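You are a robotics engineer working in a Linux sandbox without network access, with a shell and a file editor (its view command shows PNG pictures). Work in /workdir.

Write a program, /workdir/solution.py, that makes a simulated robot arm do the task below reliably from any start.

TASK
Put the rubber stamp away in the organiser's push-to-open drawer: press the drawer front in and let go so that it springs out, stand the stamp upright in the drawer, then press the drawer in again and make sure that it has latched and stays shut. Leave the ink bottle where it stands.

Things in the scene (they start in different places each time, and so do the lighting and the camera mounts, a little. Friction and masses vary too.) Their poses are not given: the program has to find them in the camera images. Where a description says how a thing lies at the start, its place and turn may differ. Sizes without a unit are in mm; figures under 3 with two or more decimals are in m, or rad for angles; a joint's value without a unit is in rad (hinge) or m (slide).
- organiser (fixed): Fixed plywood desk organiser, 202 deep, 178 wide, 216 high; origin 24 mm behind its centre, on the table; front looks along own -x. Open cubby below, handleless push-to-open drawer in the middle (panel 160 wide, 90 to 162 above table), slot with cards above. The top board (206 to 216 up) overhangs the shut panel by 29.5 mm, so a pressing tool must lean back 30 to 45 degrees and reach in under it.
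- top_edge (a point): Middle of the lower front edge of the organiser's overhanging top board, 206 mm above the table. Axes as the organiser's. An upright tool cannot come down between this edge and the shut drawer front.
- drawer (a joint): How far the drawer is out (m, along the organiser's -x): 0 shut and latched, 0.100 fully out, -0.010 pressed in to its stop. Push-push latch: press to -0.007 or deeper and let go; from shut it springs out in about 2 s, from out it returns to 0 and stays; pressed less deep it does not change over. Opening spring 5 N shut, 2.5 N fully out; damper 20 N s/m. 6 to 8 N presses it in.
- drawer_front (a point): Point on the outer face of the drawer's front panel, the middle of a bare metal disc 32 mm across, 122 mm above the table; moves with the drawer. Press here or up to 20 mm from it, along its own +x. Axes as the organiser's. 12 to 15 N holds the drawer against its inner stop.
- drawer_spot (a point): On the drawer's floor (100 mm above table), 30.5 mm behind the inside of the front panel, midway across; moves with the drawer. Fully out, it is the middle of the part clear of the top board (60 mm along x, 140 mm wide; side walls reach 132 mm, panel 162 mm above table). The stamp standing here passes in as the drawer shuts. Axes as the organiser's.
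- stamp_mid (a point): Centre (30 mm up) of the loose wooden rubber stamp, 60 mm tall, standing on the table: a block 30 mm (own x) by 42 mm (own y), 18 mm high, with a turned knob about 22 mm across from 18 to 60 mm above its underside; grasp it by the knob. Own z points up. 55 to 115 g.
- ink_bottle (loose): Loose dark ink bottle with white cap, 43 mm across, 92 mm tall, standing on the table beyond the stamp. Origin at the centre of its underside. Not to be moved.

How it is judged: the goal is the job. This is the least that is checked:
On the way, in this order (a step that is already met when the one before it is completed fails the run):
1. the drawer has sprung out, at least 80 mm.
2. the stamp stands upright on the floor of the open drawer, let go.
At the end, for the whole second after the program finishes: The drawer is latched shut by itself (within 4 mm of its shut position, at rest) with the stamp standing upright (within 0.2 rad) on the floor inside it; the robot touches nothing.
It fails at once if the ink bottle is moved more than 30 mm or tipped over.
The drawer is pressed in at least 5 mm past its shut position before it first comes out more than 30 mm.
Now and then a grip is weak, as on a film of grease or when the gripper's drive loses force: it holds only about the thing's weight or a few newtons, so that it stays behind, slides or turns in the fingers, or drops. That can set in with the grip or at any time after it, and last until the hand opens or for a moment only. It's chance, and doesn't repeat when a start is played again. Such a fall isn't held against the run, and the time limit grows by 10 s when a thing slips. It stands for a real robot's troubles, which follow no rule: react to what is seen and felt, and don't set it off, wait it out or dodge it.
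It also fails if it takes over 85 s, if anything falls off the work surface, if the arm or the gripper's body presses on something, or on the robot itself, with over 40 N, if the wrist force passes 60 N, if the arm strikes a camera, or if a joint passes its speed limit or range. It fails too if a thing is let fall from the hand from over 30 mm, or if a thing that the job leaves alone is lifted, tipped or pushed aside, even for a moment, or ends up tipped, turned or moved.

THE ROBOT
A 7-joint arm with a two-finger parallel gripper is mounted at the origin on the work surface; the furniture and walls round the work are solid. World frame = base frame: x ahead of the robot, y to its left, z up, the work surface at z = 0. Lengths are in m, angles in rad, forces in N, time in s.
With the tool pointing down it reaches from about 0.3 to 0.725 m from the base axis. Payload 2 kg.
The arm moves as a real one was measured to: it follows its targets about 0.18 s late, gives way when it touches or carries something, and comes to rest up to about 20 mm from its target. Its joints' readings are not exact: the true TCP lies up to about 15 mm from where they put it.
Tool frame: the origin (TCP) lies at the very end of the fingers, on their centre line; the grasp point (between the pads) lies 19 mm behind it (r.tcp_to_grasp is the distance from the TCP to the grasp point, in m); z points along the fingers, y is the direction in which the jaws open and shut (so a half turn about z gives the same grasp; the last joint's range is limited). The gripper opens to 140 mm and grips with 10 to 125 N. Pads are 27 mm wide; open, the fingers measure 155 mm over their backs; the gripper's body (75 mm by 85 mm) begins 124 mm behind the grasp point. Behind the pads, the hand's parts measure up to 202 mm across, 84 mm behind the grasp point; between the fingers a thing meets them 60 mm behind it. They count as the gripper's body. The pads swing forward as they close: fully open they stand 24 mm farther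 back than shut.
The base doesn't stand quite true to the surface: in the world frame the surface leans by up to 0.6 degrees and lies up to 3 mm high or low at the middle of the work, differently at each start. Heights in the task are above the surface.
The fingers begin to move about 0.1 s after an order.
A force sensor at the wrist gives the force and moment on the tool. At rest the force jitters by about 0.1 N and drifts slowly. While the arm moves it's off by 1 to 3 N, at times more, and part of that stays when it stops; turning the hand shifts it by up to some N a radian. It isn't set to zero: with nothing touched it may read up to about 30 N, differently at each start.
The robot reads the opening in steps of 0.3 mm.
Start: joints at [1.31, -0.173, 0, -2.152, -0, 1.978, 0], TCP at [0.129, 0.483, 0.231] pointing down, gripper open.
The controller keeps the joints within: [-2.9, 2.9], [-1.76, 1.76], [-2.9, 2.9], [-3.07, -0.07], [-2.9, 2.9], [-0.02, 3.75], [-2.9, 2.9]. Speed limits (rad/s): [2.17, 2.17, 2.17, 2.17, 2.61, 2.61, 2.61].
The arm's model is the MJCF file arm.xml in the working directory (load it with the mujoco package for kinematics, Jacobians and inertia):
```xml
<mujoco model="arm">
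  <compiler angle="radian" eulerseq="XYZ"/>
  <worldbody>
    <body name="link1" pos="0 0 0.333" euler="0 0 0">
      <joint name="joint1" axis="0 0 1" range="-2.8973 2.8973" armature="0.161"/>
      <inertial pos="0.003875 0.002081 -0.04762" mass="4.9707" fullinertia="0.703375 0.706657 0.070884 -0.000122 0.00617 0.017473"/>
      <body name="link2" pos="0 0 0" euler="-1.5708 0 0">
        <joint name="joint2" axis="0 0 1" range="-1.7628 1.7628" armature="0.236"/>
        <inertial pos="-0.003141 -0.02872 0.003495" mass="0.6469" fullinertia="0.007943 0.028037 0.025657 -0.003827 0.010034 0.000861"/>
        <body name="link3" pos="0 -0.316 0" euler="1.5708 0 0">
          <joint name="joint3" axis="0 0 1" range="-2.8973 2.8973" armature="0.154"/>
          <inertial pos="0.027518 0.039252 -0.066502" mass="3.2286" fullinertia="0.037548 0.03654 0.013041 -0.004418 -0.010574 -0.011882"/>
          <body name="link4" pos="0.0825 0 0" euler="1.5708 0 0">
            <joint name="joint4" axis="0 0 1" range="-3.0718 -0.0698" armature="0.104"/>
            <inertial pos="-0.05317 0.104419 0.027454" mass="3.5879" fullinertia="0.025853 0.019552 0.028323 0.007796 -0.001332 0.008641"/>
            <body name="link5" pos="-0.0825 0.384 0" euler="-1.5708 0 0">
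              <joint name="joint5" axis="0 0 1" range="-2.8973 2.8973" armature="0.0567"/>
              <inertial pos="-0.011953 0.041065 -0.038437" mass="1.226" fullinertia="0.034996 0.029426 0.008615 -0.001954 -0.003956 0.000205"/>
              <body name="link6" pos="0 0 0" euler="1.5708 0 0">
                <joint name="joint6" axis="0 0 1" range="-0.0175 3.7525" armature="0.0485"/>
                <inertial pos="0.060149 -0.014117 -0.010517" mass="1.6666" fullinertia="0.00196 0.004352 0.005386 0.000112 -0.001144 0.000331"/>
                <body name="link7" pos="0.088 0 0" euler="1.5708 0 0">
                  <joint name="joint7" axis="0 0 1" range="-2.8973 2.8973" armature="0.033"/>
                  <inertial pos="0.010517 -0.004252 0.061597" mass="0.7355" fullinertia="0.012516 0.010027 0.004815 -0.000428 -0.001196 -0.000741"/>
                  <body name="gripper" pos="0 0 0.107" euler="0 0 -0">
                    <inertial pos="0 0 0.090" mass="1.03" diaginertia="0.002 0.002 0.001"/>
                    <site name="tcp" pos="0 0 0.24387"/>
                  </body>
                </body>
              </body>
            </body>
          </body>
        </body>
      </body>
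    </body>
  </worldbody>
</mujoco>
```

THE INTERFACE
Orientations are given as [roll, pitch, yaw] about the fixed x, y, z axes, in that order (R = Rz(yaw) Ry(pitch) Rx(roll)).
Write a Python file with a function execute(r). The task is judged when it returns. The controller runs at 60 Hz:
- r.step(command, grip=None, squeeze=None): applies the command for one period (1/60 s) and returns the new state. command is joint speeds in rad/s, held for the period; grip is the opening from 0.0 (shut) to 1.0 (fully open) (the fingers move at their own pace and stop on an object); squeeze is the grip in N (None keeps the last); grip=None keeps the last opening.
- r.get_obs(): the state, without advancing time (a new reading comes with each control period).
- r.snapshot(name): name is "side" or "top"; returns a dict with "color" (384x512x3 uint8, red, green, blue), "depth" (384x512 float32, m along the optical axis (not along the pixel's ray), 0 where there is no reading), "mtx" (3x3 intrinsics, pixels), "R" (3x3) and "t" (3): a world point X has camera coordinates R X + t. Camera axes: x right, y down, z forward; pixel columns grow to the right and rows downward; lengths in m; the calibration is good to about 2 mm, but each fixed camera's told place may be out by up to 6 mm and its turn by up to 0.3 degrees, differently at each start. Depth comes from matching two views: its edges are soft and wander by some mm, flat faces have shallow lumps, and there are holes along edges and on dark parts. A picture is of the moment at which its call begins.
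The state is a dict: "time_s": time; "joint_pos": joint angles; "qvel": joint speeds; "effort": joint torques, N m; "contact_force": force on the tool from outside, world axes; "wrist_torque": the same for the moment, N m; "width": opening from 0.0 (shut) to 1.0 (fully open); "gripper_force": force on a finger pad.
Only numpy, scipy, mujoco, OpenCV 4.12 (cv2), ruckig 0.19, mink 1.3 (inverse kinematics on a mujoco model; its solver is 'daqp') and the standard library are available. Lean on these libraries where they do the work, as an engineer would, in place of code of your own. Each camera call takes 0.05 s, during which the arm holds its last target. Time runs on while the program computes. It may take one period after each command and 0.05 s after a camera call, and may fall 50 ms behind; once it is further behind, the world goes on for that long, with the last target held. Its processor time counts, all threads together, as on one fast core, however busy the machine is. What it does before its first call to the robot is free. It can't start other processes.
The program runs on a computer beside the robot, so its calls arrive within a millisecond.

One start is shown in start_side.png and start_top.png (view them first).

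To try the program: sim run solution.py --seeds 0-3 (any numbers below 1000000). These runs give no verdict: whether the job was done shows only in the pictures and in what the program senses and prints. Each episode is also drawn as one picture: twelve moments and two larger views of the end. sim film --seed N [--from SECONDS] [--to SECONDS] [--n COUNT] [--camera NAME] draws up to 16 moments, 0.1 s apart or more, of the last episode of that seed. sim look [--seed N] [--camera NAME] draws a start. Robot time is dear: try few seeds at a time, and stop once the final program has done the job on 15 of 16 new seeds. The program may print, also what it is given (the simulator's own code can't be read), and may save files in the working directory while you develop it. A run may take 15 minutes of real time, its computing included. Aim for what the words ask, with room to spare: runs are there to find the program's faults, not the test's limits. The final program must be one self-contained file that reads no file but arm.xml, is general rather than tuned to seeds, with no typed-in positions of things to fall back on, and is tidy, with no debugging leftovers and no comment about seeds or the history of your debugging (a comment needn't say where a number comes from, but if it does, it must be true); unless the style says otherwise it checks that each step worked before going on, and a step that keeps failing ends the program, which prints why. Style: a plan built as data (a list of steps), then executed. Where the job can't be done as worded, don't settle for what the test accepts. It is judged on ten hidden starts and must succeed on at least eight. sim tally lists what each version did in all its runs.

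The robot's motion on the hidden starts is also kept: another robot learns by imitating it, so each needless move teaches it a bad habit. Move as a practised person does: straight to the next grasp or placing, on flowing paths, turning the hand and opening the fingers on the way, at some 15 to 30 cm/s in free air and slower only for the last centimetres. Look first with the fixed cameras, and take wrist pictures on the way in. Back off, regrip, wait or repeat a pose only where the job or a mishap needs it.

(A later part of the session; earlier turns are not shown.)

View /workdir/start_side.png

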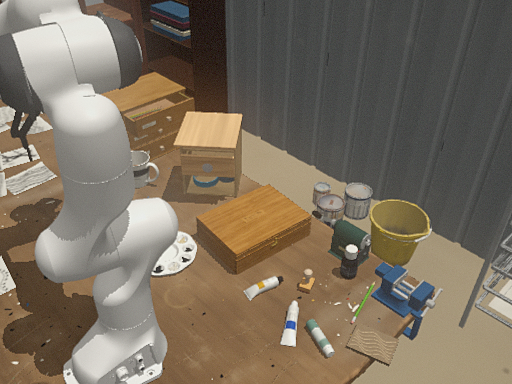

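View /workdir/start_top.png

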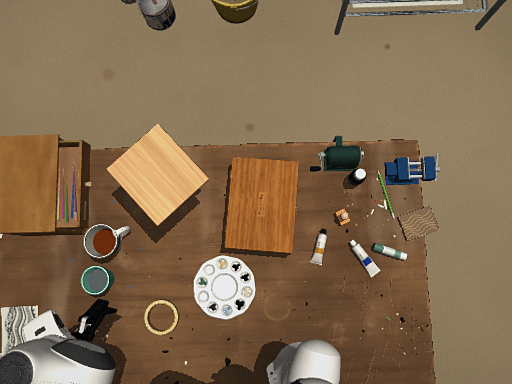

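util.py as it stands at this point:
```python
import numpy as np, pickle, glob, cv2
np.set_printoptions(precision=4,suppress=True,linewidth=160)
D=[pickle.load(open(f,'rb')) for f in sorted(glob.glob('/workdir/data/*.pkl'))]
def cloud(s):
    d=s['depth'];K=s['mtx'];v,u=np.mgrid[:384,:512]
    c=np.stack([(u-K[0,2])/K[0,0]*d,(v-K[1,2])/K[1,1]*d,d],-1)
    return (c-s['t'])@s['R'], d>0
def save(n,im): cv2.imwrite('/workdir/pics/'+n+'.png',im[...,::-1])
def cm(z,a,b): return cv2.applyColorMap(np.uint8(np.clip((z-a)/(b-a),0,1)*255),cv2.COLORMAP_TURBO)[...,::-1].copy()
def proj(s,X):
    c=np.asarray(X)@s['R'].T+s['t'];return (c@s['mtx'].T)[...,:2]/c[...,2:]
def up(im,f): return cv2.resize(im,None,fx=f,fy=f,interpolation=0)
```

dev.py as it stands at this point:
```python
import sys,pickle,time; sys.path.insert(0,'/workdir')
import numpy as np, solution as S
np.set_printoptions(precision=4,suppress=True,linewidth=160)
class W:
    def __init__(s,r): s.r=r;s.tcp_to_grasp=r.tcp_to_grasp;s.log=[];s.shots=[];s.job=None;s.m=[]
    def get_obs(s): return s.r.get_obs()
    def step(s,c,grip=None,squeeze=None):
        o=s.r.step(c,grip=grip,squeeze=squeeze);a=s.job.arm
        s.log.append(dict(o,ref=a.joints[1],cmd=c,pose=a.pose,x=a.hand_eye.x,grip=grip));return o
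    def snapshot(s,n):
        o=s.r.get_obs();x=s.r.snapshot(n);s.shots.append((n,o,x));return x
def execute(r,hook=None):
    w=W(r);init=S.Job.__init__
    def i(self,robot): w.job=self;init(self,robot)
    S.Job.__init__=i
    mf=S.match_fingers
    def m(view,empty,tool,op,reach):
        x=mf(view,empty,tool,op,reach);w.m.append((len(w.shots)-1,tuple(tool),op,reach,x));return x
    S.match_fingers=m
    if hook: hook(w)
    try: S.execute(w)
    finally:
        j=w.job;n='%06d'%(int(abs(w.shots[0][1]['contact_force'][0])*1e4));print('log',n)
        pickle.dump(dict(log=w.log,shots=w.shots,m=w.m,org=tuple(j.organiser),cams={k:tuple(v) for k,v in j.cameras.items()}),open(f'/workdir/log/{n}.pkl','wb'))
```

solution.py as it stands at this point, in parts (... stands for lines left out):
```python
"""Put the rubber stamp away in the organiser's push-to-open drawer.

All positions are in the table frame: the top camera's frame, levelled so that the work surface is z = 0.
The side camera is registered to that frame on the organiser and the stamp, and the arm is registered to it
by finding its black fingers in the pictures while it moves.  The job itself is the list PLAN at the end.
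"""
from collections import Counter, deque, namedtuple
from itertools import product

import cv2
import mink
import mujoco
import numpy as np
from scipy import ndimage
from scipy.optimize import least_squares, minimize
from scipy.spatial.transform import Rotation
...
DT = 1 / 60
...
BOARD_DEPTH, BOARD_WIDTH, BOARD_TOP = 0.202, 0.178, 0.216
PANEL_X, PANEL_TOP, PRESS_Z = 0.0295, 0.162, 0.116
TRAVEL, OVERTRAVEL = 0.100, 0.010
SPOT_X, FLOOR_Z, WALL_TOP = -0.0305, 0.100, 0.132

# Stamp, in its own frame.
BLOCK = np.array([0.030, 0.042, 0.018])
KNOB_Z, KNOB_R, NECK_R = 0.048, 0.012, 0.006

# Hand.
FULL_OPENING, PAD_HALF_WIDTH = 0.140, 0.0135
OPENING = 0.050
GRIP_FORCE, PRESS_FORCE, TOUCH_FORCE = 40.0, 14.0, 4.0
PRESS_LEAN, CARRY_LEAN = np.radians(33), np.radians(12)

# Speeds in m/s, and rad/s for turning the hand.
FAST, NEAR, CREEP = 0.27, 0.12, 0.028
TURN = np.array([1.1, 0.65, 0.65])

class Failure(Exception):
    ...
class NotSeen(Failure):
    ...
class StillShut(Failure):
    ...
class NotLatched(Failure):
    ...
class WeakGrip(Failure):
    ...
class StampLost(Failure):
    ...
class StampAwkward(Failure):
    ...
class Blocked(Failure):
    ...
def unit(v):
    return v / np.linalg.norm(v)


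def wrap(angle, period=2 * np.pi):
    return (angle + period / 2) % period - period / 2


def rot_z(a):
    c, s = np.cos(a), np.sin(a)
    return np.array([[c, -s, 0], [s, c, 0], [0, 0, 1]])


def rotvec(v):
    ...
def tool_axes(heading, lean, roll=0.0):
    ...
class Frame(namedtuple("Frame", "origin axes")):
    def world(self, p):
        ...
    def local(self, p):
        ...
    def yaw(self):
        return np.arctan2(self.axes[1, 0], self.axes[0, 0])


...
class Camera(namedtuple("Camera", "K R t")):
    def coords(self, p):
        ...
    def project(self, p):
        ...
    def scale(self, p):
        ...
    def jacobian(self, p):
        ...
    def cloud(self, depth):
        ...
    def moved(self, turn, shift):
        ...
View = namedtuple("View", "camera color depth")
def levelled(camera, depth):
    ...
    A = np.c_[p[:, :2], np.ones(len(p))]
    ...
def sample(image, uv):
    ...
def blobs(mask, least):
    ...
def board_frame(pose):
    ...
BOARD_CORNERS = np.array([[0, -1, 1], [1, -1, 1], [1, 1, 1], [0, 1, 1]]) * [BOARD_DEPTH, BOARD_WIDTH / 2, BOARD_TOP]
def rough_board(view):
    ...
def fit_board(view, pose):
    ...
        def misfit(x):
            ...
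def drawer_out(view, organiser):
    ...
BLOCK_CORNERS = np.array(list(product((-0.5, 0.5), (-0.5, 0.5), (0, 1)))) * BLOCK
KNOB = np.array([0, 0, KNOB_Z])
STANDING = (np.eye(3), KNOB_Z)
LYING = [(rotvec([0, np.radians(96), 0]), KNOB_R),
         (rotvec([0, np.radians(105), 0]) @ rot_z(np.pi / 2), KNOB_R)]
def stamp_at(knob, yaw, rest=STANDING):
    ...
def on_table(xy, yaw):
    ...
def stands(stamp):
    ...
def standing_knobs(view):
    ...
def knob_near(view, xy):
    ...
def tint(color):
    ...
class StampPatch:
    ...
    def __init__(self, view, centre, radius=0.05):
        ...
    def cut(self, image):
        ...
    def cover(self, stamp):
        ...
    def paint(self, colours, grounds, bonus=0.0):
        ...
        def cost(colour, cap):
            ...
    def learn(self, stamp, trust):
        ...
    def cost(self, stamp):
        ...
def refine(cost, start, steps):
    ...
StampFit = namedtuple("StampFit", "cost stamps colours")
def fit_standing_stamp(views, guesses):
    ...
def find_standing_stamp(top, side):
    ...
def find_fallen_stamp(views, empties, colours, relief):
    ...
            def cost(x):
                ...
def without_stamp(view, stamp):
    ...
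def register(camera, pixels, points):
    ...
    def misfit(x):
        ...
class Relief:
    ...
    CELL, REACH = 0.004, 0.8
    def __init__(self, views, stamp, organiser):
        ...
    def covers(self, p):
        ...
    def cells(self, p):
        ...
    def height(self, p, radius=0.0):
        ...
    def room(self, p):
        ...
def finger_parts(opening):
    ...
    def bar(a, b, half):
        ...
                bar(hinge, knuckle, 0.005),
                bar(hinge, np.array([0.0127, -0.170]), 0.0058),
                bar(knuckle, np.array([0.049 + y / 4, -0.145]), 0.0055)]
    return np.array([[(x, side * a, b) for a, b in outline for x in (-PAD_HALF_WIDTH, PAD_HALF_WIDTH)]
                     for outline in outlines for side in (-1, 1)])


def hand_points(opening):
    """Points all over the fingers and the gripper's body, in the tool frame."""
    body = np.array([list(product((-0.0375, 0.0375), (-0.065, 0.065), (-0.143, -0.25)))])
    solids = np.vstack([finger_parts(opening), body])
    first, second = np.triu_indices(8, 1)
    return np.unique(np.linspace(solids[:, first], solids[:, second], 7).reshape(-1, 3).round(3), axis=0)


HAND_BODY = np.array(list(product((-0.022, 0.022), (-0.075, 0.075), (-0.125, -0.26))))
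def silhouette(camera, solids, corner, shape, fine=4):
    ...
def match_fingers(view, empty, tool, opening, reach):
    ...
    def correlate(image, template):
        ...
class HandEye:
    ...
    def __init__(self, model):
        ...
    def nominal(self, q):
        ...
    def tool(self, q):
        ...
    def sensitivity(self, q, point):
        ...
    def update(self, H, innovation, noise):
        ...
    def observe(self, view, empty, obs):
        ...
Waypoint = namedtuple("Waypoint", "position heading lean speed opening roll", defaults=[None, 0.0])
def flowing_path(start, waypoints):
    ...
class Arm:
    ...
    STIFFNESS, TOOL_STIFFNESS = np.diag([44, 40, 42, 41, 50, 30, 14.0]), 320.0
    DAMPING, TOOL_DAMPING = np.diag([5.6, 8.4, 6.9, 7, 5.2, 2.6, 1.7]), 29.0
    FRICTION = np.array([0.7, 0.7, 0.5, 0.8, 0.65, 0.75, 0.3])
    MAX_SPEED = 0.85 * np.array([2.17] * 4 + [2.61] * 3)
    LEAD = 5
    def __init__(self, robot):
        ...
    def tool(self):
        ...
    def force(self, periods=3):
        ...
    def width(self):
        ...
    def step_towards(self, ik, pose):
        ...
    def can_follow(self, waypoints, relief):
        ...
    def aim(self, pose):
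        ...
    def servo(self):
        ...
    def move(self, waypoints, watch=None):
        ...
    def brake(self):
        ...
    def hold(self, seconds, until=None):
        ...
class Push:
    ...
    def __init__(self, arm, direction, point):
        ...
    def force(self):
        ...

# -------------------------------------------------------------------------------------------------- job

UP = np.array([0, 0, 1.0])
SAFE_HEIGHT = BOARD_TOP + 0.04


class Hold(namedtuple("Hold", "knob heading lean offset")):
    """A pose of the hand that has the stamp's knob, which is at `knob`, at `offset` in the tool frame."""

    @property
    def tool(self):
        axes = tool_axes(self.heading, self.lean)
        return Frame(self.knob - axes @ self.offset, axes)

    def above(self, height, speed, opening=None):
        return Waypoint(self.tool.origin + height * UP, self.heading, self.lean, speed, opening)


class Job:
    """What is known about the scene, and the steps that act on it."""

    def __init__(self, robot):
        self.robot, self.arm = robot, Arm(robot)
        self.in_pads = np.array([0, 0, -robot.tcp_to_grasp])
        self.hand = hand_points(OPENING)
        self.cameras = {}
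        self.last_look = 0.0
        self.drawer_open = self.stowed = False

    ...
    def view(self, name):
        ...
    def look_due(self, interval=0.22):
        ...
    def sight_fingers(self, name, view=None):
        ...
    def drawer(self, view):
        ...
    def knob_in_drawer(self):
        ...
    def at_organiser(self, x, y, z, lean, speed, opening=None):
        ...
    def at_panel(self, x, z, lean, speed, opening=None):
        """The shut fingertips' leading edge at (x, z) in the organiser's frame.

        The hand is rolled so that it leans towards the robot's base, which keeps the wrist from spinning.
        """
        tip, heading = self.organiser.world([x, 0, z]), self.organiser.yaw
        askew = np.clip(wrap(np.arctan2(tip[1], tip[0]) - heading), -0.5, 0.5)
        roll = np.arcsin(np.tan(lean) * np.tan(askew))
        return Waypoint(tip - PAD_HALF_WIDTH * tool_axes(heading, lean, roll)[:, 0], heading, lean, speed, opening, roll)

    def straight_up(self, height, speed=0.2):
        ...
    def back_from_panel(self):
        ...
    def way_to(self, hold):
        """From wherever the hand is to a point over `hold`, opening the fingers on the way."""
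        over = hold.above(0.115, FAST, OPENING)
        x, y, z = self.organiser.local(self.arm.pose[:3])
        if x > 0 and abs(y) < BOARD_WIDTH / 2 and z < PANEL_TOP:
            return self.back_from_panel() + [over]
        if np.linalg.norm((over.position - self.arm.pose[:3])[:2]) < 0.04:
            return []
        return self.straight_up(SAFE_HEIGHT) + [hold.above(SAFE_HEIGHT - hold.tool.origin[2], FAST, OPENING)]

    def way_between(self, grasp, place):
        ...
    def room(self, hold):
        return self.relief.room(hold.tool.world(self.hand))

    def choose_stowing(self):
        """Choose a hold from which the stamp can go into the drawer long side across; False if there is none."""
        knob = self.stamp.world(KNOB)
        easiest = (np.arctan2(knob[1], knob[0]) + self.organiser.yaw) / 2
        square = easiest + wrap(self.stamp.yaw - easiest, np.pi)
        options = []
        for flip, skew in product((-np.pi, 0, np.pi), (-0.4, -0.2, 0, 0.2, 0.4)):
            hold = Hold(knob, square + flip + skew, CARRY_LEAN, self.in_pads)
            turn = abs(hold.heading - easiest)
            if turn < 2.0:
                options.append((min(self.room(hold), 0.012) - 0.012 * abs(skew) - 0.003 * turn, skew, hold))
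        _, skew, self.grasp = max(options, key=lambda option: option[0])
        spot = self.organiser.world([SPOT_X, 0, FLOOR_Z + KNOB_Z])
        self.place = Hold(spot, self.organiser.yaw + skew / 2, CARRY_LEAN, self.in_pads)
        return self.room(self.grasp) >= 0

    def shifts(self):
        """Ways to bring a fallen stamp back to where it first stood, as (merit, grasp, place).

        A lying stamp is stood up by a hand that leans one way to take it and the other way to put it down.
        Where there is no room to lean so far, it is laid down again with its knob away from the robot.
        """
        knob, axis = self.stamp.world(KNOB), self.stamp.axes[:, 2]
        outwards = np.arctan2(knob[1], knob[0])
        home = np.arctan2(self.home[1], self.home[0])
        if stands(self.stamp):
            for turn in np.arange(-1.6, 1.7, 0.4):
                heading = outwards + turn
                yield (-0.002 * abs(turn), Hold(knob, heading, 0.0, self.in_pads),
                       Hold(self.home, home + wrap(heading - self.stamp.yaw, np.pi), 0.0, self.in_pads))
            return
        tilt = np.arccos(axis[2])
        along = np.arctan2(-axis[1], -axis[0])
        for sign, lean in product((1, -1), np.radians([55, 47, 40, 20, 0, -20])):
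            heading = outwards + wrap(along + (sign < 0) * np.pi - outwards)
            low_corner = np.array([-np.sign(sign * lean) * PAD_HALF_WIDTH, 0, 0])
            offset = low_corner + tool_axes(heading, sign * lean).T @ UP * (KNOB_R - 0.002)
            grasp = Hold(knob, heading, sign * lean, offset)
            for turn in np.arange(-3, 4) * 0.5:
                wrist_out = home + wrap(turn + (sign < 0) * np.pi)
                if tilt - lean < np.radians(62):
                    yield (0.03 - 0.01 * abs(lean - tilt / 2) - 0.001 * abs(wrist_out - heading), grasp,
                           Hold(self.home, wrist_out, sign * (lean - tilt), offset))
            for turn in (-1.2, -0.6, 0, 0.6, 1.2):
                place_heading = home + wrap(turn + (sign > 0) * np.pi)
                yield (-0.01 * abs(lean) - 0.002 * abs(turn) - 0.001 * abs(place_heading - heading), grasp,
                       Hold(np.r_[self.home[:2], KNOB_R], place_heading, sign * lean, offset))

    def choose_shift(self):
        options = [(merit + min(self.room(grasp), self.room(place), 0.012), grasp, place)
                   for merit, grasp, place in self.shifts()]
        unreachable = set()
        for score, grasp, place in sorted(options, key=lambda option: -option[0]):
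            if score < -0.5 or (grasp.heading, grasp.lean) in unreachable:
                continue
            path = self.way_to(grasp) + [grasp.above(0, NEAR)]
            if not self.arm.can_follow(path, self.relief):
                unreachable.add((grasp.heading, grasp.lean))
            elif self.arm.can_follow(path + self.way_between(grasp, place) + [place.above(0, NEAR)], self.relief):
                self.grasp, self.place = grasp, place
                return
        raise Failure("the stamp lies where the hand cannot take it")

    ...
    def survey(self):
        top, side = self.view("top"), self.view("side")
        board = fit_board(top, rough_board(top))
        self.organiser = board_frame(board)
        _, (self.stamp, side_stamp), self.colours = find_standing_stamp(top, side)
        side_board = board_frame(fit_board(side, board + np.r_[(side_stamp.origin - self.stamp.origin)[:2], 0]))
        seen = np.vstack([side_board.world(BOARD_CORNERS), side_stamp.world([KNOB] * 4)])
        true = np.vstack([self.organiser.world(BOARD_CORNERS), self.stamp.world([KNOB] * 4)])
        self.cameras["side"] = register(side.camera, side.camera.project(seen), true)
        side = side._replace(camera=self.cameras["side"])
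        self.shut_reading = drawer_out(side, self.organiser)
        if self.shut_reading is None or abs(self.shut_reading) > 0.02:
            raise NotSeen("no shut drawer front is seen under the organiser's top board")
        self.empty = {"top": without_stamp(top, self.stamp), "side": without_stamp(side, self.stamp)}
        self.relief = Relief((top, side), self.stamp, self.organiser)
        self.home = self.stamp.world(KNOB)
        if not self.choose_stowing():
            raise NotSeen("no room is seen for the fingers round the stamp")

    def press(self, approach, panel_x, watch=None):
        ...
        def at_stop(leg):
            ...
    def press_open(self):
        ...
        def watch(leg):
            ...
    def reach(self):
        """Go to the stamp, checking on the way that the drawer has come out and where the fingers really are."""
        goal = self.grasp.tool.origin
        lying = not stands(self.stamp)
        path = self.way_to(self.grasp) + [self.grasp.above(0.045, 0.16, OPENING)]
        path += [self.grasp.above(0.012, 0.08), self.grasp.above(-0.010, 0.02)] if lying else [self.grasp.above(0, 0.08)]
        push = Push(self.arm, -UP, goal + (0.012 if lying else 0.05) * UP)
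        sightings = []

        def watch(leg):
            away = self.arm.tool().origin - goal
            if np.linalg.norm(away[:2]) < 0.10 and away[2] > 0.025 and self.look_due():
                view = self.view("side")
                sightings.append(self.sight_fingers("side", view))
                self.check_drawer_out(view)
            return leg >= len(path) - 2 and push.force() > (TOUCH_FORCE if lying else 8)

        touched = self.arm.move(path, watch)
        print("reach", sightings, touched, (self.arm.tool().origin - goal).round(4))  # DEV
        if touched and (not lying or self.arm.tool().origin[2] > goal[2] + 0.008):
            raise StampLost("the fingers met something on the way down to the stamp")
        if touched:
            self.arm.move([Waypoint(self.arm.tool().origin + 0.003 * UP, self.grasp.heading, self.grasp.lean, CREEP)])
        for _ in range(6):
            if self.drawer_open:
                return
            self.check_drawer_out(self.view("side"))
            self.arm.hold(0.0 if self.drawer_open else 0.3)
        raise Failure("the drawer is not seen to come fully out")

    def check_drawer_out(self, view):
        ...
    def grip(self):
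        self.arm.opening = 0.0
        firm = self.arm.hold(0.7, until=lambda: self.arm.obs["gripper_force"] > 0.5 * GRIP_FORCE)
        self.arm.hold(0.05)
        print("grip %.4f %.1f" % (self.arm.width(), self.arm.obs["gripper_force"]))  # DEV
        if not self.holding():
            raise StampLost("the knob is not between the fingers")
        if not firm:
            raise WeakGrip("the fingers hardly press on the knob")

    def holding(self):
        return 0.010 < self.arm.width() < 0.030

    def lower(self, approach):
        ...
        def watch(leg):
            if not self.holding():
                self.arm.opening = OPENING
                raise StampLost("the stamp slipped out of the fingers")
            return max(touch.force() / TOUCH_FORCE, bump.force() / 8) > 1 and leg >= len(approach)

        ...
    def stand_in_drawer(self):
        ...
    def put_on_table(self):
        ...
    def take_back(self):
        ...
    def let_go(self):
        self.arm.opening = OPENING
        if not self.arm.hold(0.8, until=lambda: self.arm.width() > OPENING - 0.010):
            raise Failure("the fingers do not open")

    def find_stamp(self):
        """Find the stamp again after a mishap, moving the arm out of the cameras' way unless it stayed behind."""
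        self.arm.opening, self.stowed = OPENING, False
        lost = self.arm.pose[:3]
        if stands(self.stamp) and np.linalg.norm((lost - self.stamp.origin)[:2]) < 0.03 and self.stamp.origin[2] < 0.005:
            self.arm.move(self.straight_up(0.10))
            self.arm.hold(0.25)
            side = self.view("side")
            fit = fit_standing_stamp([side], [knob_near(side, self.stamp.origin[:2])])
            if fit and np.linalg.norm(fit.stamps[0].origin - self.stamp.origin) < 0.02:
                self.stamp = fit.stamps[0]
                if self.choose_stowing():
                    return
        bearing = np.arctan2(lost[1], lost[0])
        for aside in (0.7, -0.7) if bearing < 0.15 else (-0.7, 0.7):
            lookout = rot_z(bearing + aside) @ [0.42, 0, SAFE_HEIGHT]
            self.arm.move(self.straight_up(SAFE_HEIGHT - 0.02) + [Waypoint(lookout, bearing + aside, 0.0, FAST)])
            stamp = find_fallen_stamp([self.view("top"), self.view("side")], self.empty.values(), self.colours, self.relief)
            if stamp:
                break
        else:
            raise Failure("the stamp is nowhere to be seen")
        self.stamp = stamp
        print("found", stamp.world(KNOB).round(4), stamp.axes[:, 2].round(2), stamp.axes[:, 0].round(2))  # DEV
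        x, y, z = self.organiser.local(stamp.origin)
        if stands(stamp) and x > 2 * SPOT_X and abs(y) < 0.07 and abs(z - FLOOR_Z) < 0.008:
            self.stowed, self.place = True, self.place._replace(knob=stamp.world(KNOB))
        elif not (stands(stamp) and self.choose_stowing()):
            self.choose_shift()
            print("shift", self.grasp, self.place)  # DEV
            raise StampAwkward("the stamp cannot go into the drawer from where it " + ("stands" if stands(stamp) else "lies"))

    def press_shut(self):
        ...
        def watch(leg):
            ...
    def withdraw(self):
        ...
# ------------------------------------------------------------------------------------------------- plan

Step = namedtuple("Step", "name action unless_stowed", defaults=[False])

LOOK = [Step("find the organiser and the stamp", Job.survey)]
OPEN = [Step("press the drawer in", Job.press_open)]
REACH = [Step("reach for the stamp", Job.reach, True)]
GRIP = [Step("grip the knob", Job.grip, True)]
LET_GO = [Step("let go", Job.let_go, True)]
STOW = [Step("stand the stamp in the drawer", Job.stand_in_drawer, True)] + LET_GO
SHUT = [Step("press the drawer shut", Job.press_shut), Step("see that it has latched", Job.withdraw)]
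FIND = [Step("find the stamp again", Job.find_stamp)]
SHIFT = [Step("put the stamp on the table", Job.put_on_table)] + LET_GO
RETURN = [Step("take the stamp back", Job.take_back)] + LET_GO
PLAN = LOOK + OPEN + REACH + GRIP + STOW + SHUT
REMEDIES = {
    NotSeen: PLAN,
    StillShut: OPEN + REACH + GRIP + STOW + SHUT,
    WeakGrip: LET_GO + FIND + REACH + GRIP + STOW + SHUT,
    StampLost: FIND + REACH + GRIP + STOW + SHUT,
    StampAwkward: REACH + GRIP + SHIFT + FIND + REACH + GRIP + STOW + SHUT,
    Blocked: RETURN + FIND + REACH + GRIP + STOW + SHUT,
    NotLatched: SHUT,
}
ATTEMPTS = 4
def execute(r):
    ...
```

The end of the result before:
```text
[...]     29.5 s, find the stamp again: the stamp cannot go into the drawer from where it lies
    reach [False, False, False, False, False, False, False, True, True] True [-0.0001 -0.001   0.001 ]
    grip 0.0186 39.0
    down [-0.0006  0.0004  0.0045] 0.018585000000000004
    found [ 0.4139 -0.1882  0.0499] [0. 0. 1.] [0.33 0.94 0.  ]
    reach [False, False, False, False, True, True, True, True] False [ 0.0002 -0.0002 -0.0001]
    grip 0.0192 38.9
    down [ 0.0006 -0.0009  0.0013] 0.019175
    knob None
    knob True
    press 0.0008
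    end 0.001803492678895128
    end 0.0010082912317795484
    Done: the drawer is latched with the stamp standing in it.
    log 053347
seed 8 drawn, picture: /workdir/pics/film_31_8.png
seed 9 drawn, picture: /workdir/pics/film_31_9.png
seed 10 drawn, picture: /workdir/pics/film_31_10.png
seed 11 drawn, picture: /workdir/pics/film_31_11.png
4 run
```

```bash
cd /workdir; cat > v7.py <<'E'
import pickle,numpy as np,cv2,sys
t=[]
for f in sys.argv[1:]:
    L=pickle.load(open(f'log/{f.split(":")[0]}.pkl','rb'));k=int(f.split(':')[1])
    t.append(np.hstack([cv2.resize(s['color'][100:340,130:450,::-1],None,fx=2,fy=2) for n,o,s in L['shots'][k:k+2 or None]]))
cv2.imwrite('pics/e.png',np.vstack(t))
E
python v7.py 001515:-4 001515:-2 035431:-2
```

View /workdir/pics/e.png

View /workdir/pics/film_31_11.png

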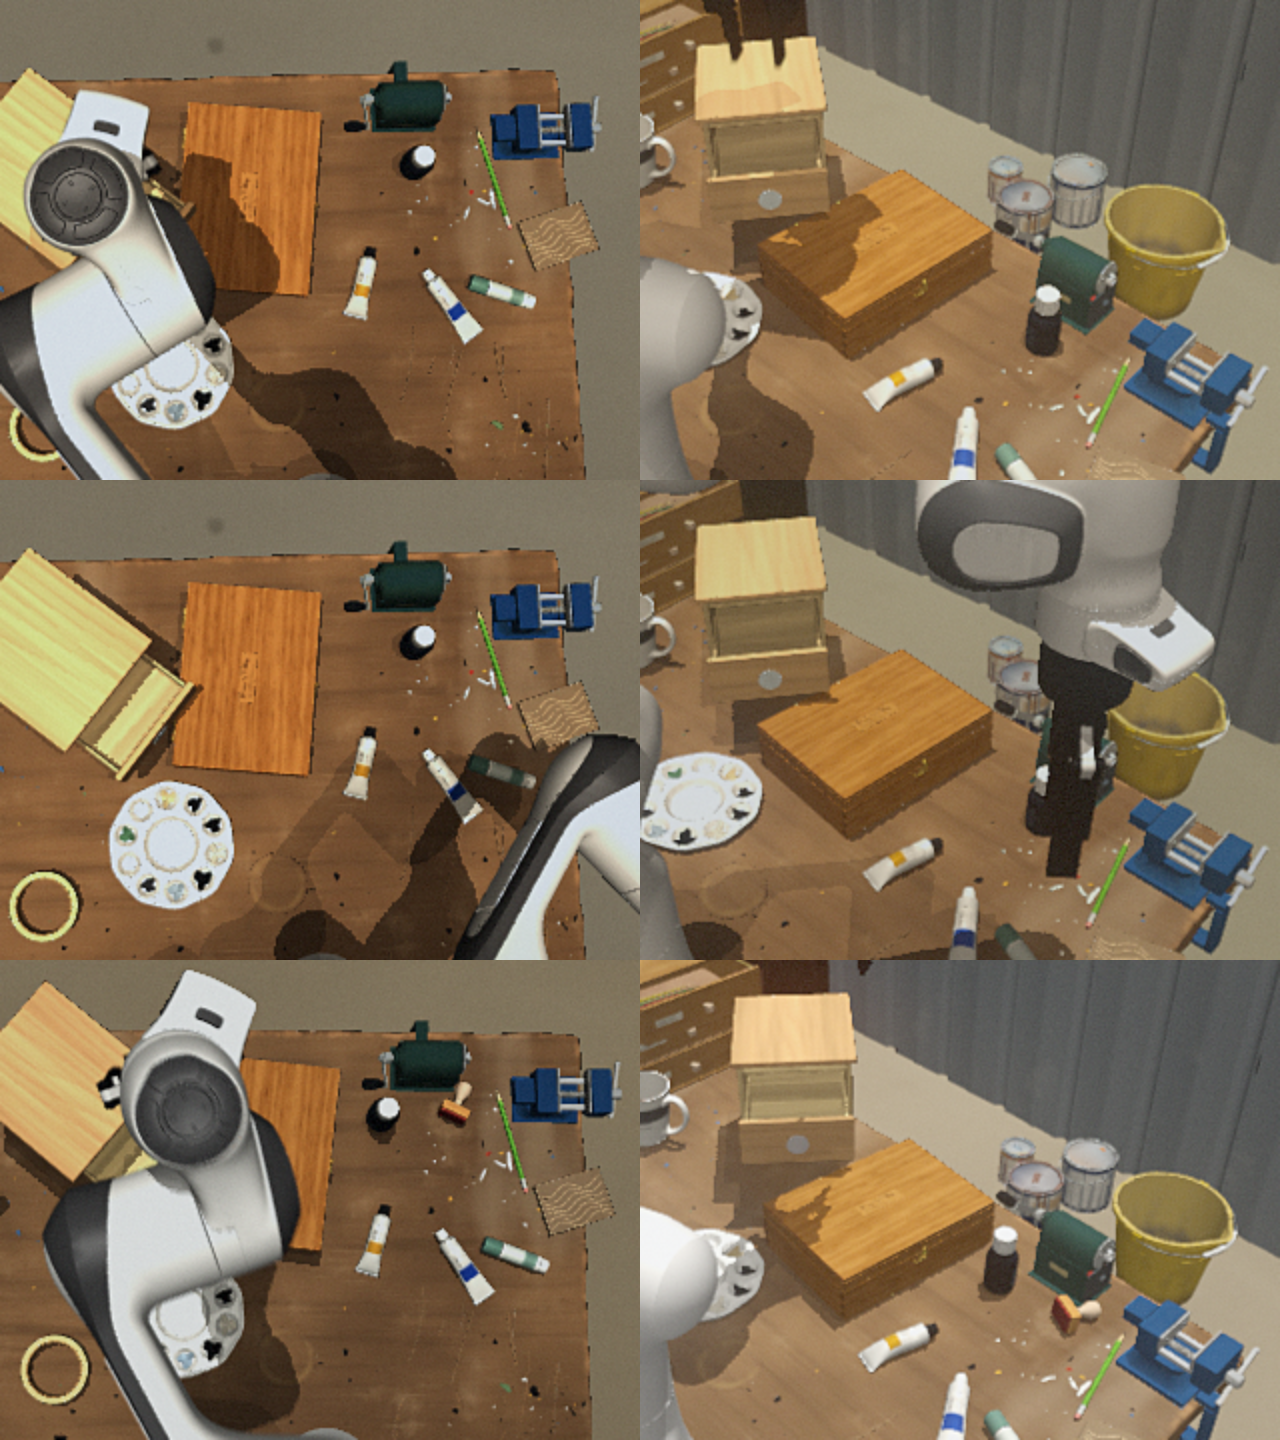

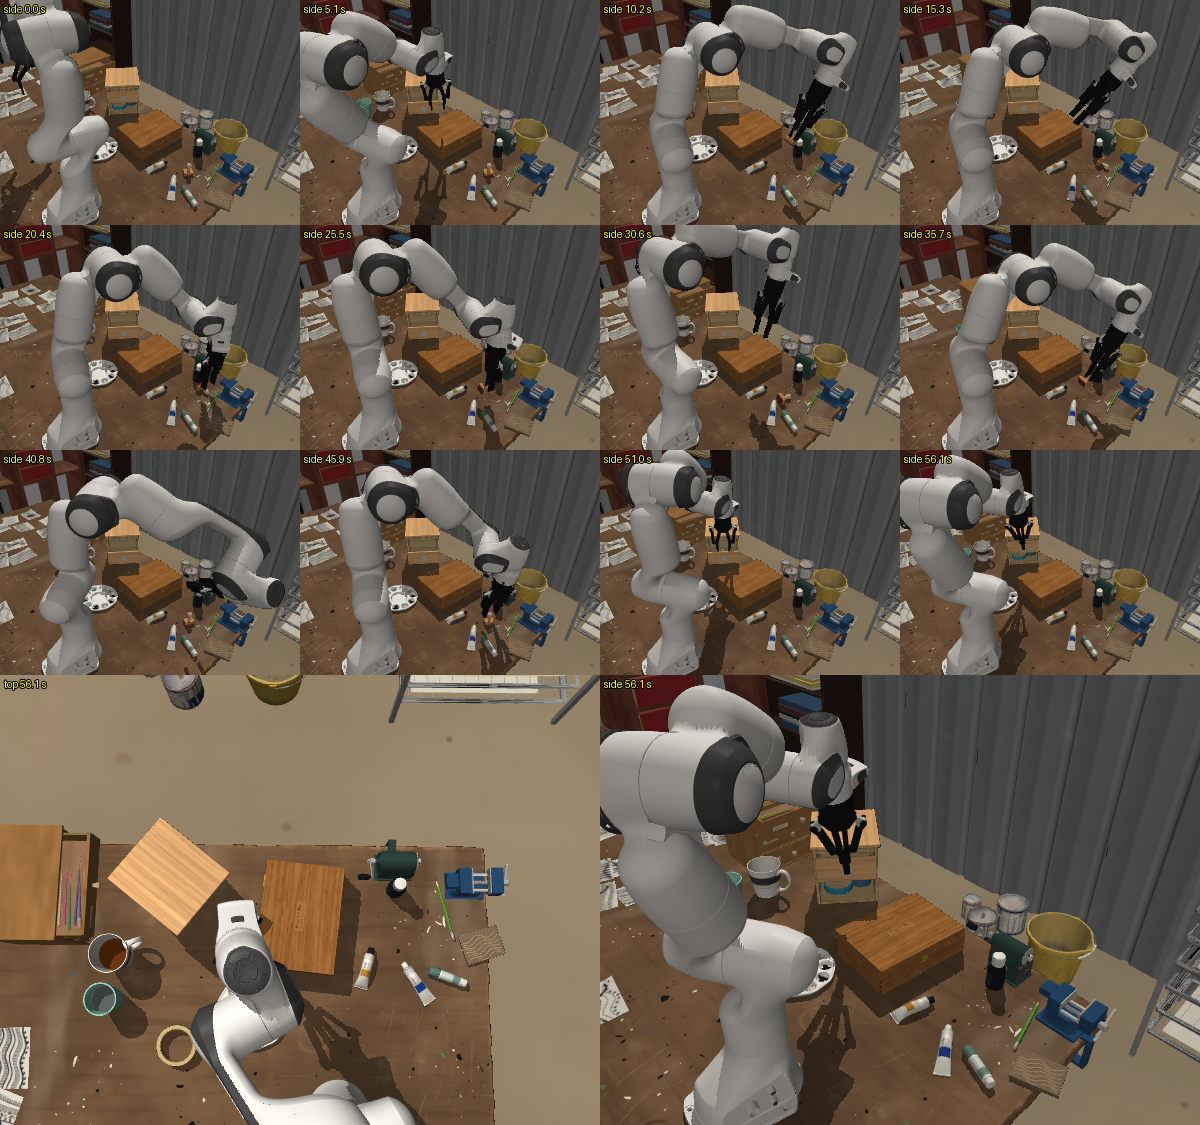

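```bash
cd /workdir; sim film --seed 8 --from 7 --to 13 --n 16
```

```text
picture: /workdir/pics/part_1_8.png
```

View /workdir/pics/part_1_8.png

View /workdir/pics/film_31_8.png

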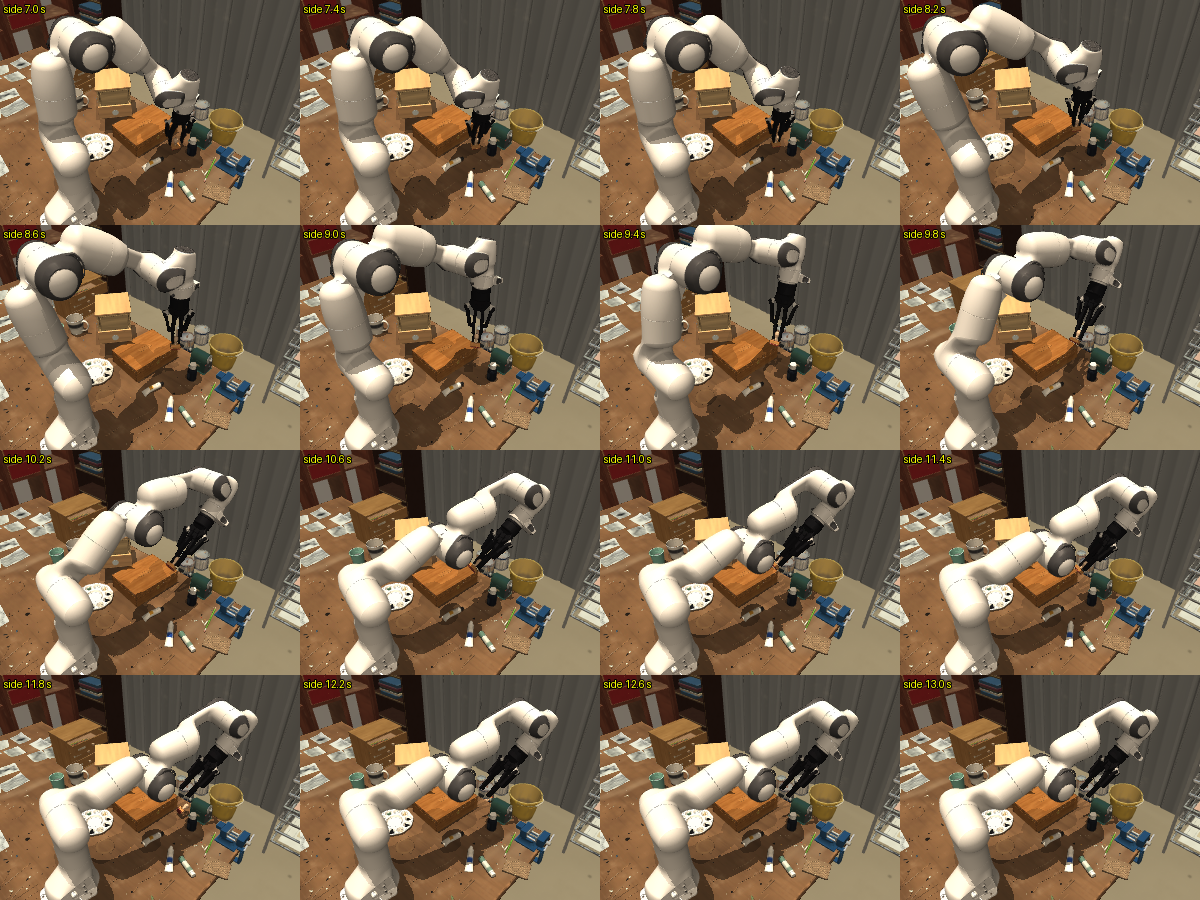

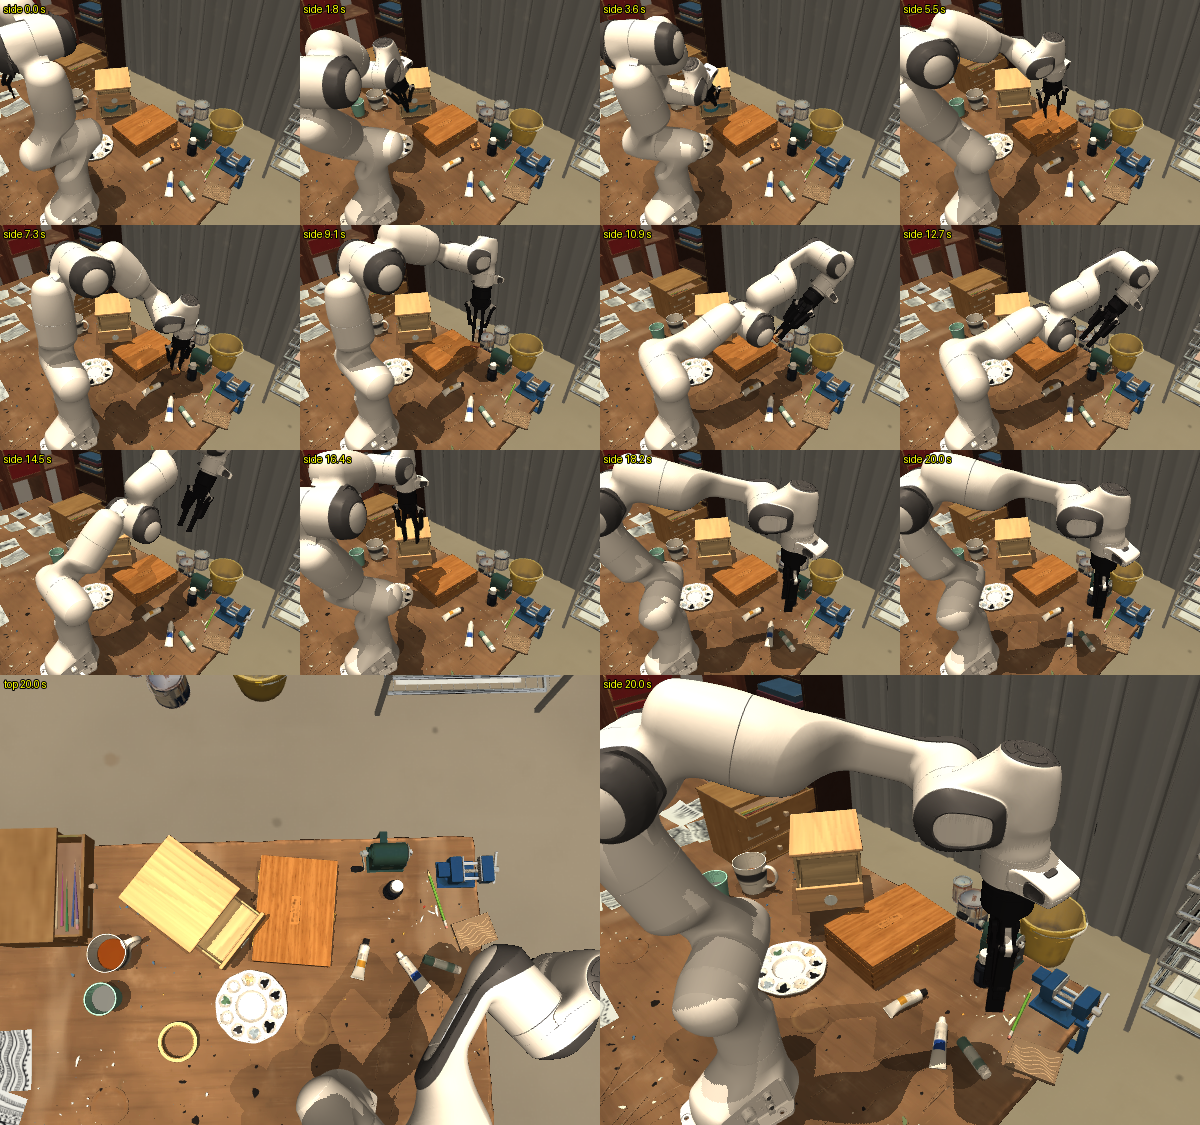

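```bash
cd /workdir; python - <<'E'
s=open('solution.py').read()
s=s.replace("from itertools import product","from functools import cache\nfrom itertools import product")
s=s.replace("def hand_points(opening):","@cache\ndef hand_points(opening):")
s=s.replace("OPENING = 0.050\n","KNOB_WIDTH, OPENING = 0.020, 0.050\n")
a=s.index("class Hold(");b=s.index("class Job:")
s=s[:a]+'''class Hold(namedtuple("Hold", "knob heading lean offset width opening", defaults=[KNOB_WIDTH, OPENING])):
    """A pose of the hand round the stamp.

    The knob is at `knob` in the table frame and at `offset` in the tool frame; the fingers come in at `opening`
    and close on `width`.
    """

    @property
    def tool(self):
        axes = tool_axes(self.heading, self.lean)
        return Frame(self.knob - axes @ self.offset, axes)

    def above(self, height, speed, opening=None):
        return Waypoint(self.tool.origin + height * UP, self.heading, self.lean, speed, opening)


def low_hold(knob, centre, heading, lean, width, opening):
    """A hold on a lying stamp, with the fingertips' lowest edge just over the surface under `centre`."""
    axes = tool_axes(heading, lean)
    edge = np.r_[centre[:2], knob[2] - KNOB_R + 0.002]
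    return Hold(knob, heading, lean, axes.T @ (knob - edge) - [np.sign(lean) * PAD_HALF_WIDTH, 0, 0], width, opening)


'''+s[b:]
s=s.replace("        self.hand = hand_points(OPENING)\n","")
s=s.replace("hold.tool.world(self.hand)","hold.tool.world(hand_points(hold.opening))")
s=s.replace("over = hold.above(0.115, FAST, OPENING)","over = hold.above(0.115, FAST, hold.opening)").replace("hold.tool.origin[2], FAST, OPENING)]","hold.tool.origin[2], FAST, hold.opening)]")
s=s.replace("self.grasp.above(0.045, 0.16, OPENING)","self.grasp.above(0.045, 0.16, self.grasp.opening)")
s=s.replace("return 0.010 < self.arm.width() < 0.030","return abs(self.arm.width() - self.grasp.width) < 0.010")
s=s.replace('''                self.arm.opening = OPENING
                raise StampLost("the stamp slipped''','''                self.arm.opening = self.grasp.opening
                raise StampLost("the stamp slipped''')
s=s.replace('''        self.arm.opening = OPENING
        if not self.arm.hold(0.8, until=lambda: self.arm.width() > OPENING - 0.010):''','''        self.arm.opening = self.grasp.opening
        if not self.arm.hold(0.8, until=lambda: self.arm.width() > self.grasp.opening - 0.008):''')
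s=s.replace("self.arm.opening, self.stowed = OPENING, False","self.arm.opening, self.stowed = self.grasp.opening, False")
s=s.replace("away[2] > 0.025 and self.look_due()","0.025 < away[2] < 0.14 and self.look_due()")
s=s.replace('"the knob is not between','"the stamp is not between').replace("hardly press on the knob","hardly press on the stamp").replace('"grip the knob"','"grip the stamp"')
a=s.index("    def shifts(self):");b=s.index("        unreachable = set()")
s=s[:a]+'''    def standing_shifts(self):
        """Ways to carry a stamp that stands in a tight place back to where it first stood: (merit, grasp, place)."""
        knob, home = self.stamp.world(KNOB), self.home.world(KNOB)
        for turn, lean, aside, opening in product(np.arange(-1.6, 1.7, 0.2), (0, 0.3, -0.3), (0, 0.006, -0.006), (OPENING, 0.036)):
            grasp = Hold(knob, bearing(knob) + turn, lean, self.in_pads + [aside, 0, 0], opening=opening)
            heading = bearing(home) + wrap(grasp.heading - self.stamp.yaw + self.home.yaw - bearing(home), np.pi)
            yield 0.3 * opening - 0.002 * abs(turn) - 0.005 * abs(lean) - abs(aside), grasp, grasp._replace(knob=home, heading=heading)

    def lying_shifts(self):
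        """Ways to bring a lying stamp back to where it first stood: (merit, grasp, place).

        It is stood up by a hand that leans one way to take the knob and the other way to put it down.  Where there
        is no room for that, it is taken as it can be and laid down so that it can be stood up next time.
        """
        knob, axis, home = self.stamp.world(KNOB), self.stamp.axes[:, 2], self.home.world(KNOB)
        tilt, along = np.arccos(axis[2]), bearing(-axis)
        laid = np.r_[home[:2], KNOB_R]
        ready = {}
        for turn in (-1.2, -0.8, -0.4, 0, 0.4, 0.8, 1.2):
            next_grasp = low_hold(laid, laid, bearing(home) + turn, -np.radians(40), KNOB_WIDTH, OPENING)
            ready[bearing(home) + np.pi + turn] = min(self.room(next_grasp), 0.008) - 0.002 * abs(turn)
        block_width = BLOCK[np.abs(self.stamp.axes[2, :2]).argmin()]
        grips = [(knob, 0, KNOB_WIDTH, (55, 47, 40, 20, 0, -20)),
                 (self.stamp.world([0, 0, BLOCK[2] / 2]), 0, block_width, (20, 0, -20)),
                 (self.stamp.world([0, 0, STAMP_HEIGHT / 2]), np.pi / 2, STAMP_HEIGHT, (20, 0, -20))]
        for centre, across, width, leans in grips:
            for sign, lean, gap in product((1, -1), np.radians(leans), (0.030, 0.016)):
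                heading = bearing(knob) + wrap(along + across + (sign < 0) * np.pi - bearing(knob))
                grasp = low_hold(knob, centre, heading, sign * lean, width, width + gap)
                merit = 0.3 * gap - 0.1 * width - 0.001 * abs(heading - self.arm.pose[3])
                if tilt - lean < np.radians(62):
                    for turn in np.arange(-1.5, 1.6, 0.5):
                        end = bearing(home) + wrap(turn + (sign < 0) * np.pi)
                        yield (merit + 0.04 - 0.01 * abs(lean - tilt / 2) - 0.001 * abs(end - heading), grasp,
                               grasp._replace(knob=home, heading=end, lean=sign * (lean - tilt)))
                for direction, worth in ready.items():
                    end = bearing(home) + wrap(heading + direction - along - bearing(home))
                    yield (merit + worth - 0.01 * abs(lean) - 0.001 * abs(end - heading), grasp,
                           grasp._replace(knob=laid, heading=end))

    def choose_shift(self):
        shifts = self.standing_shifts() if stands(self.stamp) else self.lying_shifts()
        options = [(merit + min(self.room(grasp), self.room(place), 0.012), grasp, place) for merit, grasp, place in shifts]
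'''+s[b:]
s=s.replace("self.home = self.stamp.world(KNOB)","self.home = self.stamp")
s=s.replace("KNOB_Z, KNOB_R, NECK_R = 0.048, 0.012, 0.006","STAMP_HEIGHT, KNOB_Z, KNOB_R, NECK_R = 0.060, 0.048, 0.012, 0.006")
s=s.replace("def rot_z(a):",'''def bearing(p):
    return np.arctan2(p[1], p[0])


def rot_z(a):''')
s=s.replace("np.arctan2(tip[1], tip[0])","bearing(tip)").replace("np.arctan2(knob[1], knob[0])","bearing(knob)").replace("np.arctan2(self.axes[1, 0], self.axes[0, 0])","bearing(self.axes[:, 0])")
s=s.replace('''        bearing = np.arctan2(lost[1], lost[0])
        for aside in (0.7, -0.7) if bearing < 0.15 else (-0.7, 0.7):
            lookout = rot_z(bearing + aside) @ [0.42, 0, SAFE_HEIGHT]
            self.arm.move(self.straight_up(SAFE_HEIGHT - 0.02) + [Waypoint(lookout, bearing + aside, 0.0, FAST)])
''','''        for aside in (0.7, -0.7) if bearing(lost) < 0.15 else (-0.7, 0.7):
            heading = bearing(lost) + aside
            lookout = Waypoint(rot_z(heading) @ [0.42, 0, SAFE_HEIGHT], heading, 0.0, FAST)
            self.arm.move(self.straight_up(SAFE_HEIGHT - 0.02) + [lookout])
''')
s=s.replace('''        lost = self.arm.pose[:3]
        if stands(self.stamp) and np.linalg.norm((lost - self.stamp.origin)[:2]) < 0.03 and self.stamp.origin[2] < 0.005:
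''','''        lost = self.arm.pose[:3]
        if stands(self.stamp) and np.linalg.norm((lost - self.stamp.origin)[:2]) < 0.04 and self.stamp.origin[2] < 0.005:
''')
s=s.replace('''        raise Failure("the stamp lies where the hand cannot take it")''','''        raise Failure("the stamp is where the hand cannot take it")''')
open('solution.py','w').write(s)
d=open('dev.py').read()
d=d.replace("s.shots.append((n,o,x))","s.shots.append((n,o,dict(color=x['color'],depth=x['depth'].astype('f4'),mtx=x['mtx'],R=x['R'],t=x['t'])))").replace("pickle.dump(dict(log=w.log,shots=w.shots,","w.shots=[x if i<2 or x[0]=='top' or w.shots[i-1][0]=='top' or len(w.shots)<30 else (x[0],x[1],None) for i,x in enumerate(w.shots)]\n        pickle.dump(dict(log=w.log,shots=w.shots,")
open('dev.py','w').write(d)
E
cat > t6.py <<'E'
# offline: how many fallen poses along the carry corridor have a plan
from util import *
import solution as S,time
from multiprocessing import Pool
class R:
    tcp_to_grasp=.0188
    def __init__(s,d): s.d=d
    def get_obs(s): return s.d['obs']
    def snapshot(s,n): return s.d[n][0]
def f(i):
    j=S.Job(R(D[i]));j.survey();rg=np.random.default_rng(i);out=[];a=j.arm
    spot=j.organiser.world([-.05,-.12,0]) 
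    while len(out)<16:
        p=j.home.origin+rg.uniform(0,1.15)*(spot-j.home.origin)+np.r_[rg.normal(0,.035,2),0]
        rest=([S.STANDING]+S.LYING+S.LYING[:1])[rg.integers(4)];h=float(j.relief.height(p));st=S.stamp_at(p+[0,0,h+rest[1]],rg.uniform(-3.14,3.14),rest)
        pts=st.world(np.vstack([S.BLOCK_CORNERS,S.KNOB,[0,0,.06],[.011,0,.048],[-.011,0,.048],[0,.011,.048],[0,-.011,.048]]))
        if np.abs(j.relief.height(pts)-h).max()>.012: continue
        j.stamp=st;kinds='';t=time.process_time()
        for k in range(4):
            b=S.bearing(j.stamp.origin);b+=.7 if b<.15 else -.7;pose=np.r_[S.rot_z(b)@[.42,0,.256],b,0,0]
            for x in np.linspace(a.pose,pose,150): a.aim(x)
            if S.stands(j.stamp) and j.choose_stowing(): kinds+='OK';break
            try: j.choose_shift()
            except S.Failure: kinds+='FAIL'+str(j.stamp.world(S.KNOB).round(2));break
            G,P=j.grasp.tool,j.place.tool;j.stamp=S.Frame(P.world(G.local(j.stamp.origin)),P.axes@G.axes.T@j.stamp.axes);kinds+='%d%s '%(j.grasp.width*1e3,'s' if S.stands(j.stamp) else 'l')
        out.append(kinds+'(%.1f)'%(time.process_time()-t))
    return out
with Pool(4) as p:
    for o in p.map(f,range(12)): print(' | '.join(o))
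E
export OMP_NUM_THREADS=1 OPENBLAS_NUM_THREADS=1; python t6.py
```

```text
OK(0.0) | 20s OK(0.2) | OK(0.0) | OK(0.0) | 20s OK(0.2) | OK(0.0) | 20s OK(0.2) | 20s OK(0.2) | 20s OK(0.2) | 20l 20s OK(0.3) | 20l 20s OK(0.4) | 20s OK(0.2) | 20l 20s OK(0.3) | 20s OK(0.2) | 42l 20s OK(0.3) | 20s OK(0.2)
20s OK(0.2) | 20s OK(0.2) | 42l 20s OK(0.5) | 20s OK(0.2) | 20l 20s OK(0.4) | 20s OK(0.2) | 20l 20l 20l 20l (0.8) | 20s OK(0.2) | 20s OK(0.2) | 20s OK(0.2) | 20l 20s OK(0.5) | 20l 20s OK(0.5) | 20l 20l 20l 20l (0.8) | 20s OK(0.2) | 20l 20s OK(0.4) | 20l 20s OK(0.5)
20s OK(0.2) | OK(0.0) | 20s OK(0.2) | 60l 20s OK(0.4) | 20s OK(0.2) | OK(0.0) | 20l 20s OK(0.4) | OK(0.0) | OK(0.0) | 42l 20s OK(0.4) | 20l 20s OK(0.4) | OK(0.0) | OK(0.0) | OK(0.0) | 20s OK(0.2) | OK(0.0)
60l 20s OK(0.5) | OK(0.0) | 20s OK(0.2) | 20s OK(0.2) | OK(0.0) | 20s OK(0.2) | 60l 20s OK(0.5) | 20l 20s OK(0.5) | 20s OK(0.2) | 20s OK(0.3) | OK(0.0) | OK(0.0) | 20l 20s OK(0.5) | 20l 20s OK(0.4) | 20s OK(0.2) | 20l 20s OK(0.4)
20s OK(0.2) | 20s OK(0.2) | 20l 20s OK(0.4) | 20s OK(0.2) | 20s OK(0.2) | OK(0.0) | 42l 20s OK(0.4) | OK(0.0) | OK(0.0) | 20s OK(0.2) | 42l 20s OK(0.4) | 20l 20s OK(0.3) | 42l 20s OK(0.4) | 20s OK(0.2) | 20s OK(0.2) | 20s OK(0.2)
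20l 20s OK(0.4) | 42l 20s OK(0.4) | 60l 20s OK(0.4) | 20s OK(0.2) | 60l 20s OK(0.4) | 20s OK(0.2) | 30l 20s OK(0.3) | OK(0.0) | OK(0.0) | 20s OK(0.2) | 20l 20s OK(0.3) | OK(0.0) | 20s OK(0.2) | 20l 20s OK(0.4) | 20s OK(0.2) | 20l 20s OK(0.4)
42l 20s OK(0.5) | 20l 20s OK(0.5) | OK(0.0) | OK(0.0) | OK(0.0) | 20s OK(0.2) | 20s OK(0.2) | OK(0.0) | OK(0.0) | 20s OK(0.3) | 20s OK(0.2) | 20s OK(0.2) | OK(0.0) | OK(0.0) | 42l 20s OK(0.5) | FAIL[ 0.43 -0.03  0.01](0.2)
20s OK(0.2) | 30l 20s OK(0.4) | OK(0.0) | 20s OK(0.2) | 20s OK(0.2) | OK(0.0) | 30l 20s OK(0.4) | 20s OK(0.2) | OK(0.0) | 42l 20s OK(0.5) | 20s OK(0.2) | 20l 20s OK(0.4) | 42l 20s OK(0.5) | 42l 20s OK(0.5) | OK(0.0) | 42l 20s OK(0.5)
30l 20l 20l 20l (1.0) | 20l 20l 20l 20l (1.2) | OK(0.0) | OK(0.0) | 20s OK(0.3) | OK(0.0) | FAIL[ 0.46 -0.04  0.01](0.2) | OK(0.0) | OK(0.0) | 20l 20l 20l 20l (0.9) | 20l 20l 20l 20l (0.9) | 20s OK(0.2) | 20s OK(0.3) | 20s OK(0.2) | OK(0.0) | 20s OK(0.2)
20l 20s OK(0.4) | 20s OK(0.2) | OK(0.0) | 20s OK(0.2) | 20l 20s OK(0.4) | 20l 20s OK(0.4) | 20s OK(0.2) | 20s OK(0.2) | 30l 20s OK(0.4) | 20s OK(0.2) | 20s OK(0.2) | OK(0.0) | OK(0.0) | 20s OK(0.2) | 60l 20s OK(0.5) | 42l 20s OK(0.5)
60l 20l 20l 20l (0.8) | 30l 30l 30l 30l (0.7) | 30l 30l 30l 30l (0.7) | 20s OK(0.2) | 20s OK(0.2) | OK(0.0) | 20s OK(0.3) | 20s OK(0.2) | 20l 20l 20l 20l (0.7) | 60l 42l 42l 42l (0.8) | OK(0.0) | 20s OK(0.2) | 20l 20l 20l 20l (0.8) | OK(0.0) | 60l 42l 42l 42l (0.8) | 20l 20l 20l 20l (0.7)
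20s OK(0.2) | 20s OK(0.2) | 20l 20s OK(0.4) | OK(0.0) | 20s OK(0.2) | OK(0.0) | 20l 20s OK(0.4) | OK(0.0) | 20l 20s OK(0.4) | OK(0.0) | 20s OK(0.2) | 20l 20l 20s OK(0.5) | 20l 20s OK(0.4) | 42l 20s OK(0.4) | OK(0.0) | 30l 20s OK(0.4)
```

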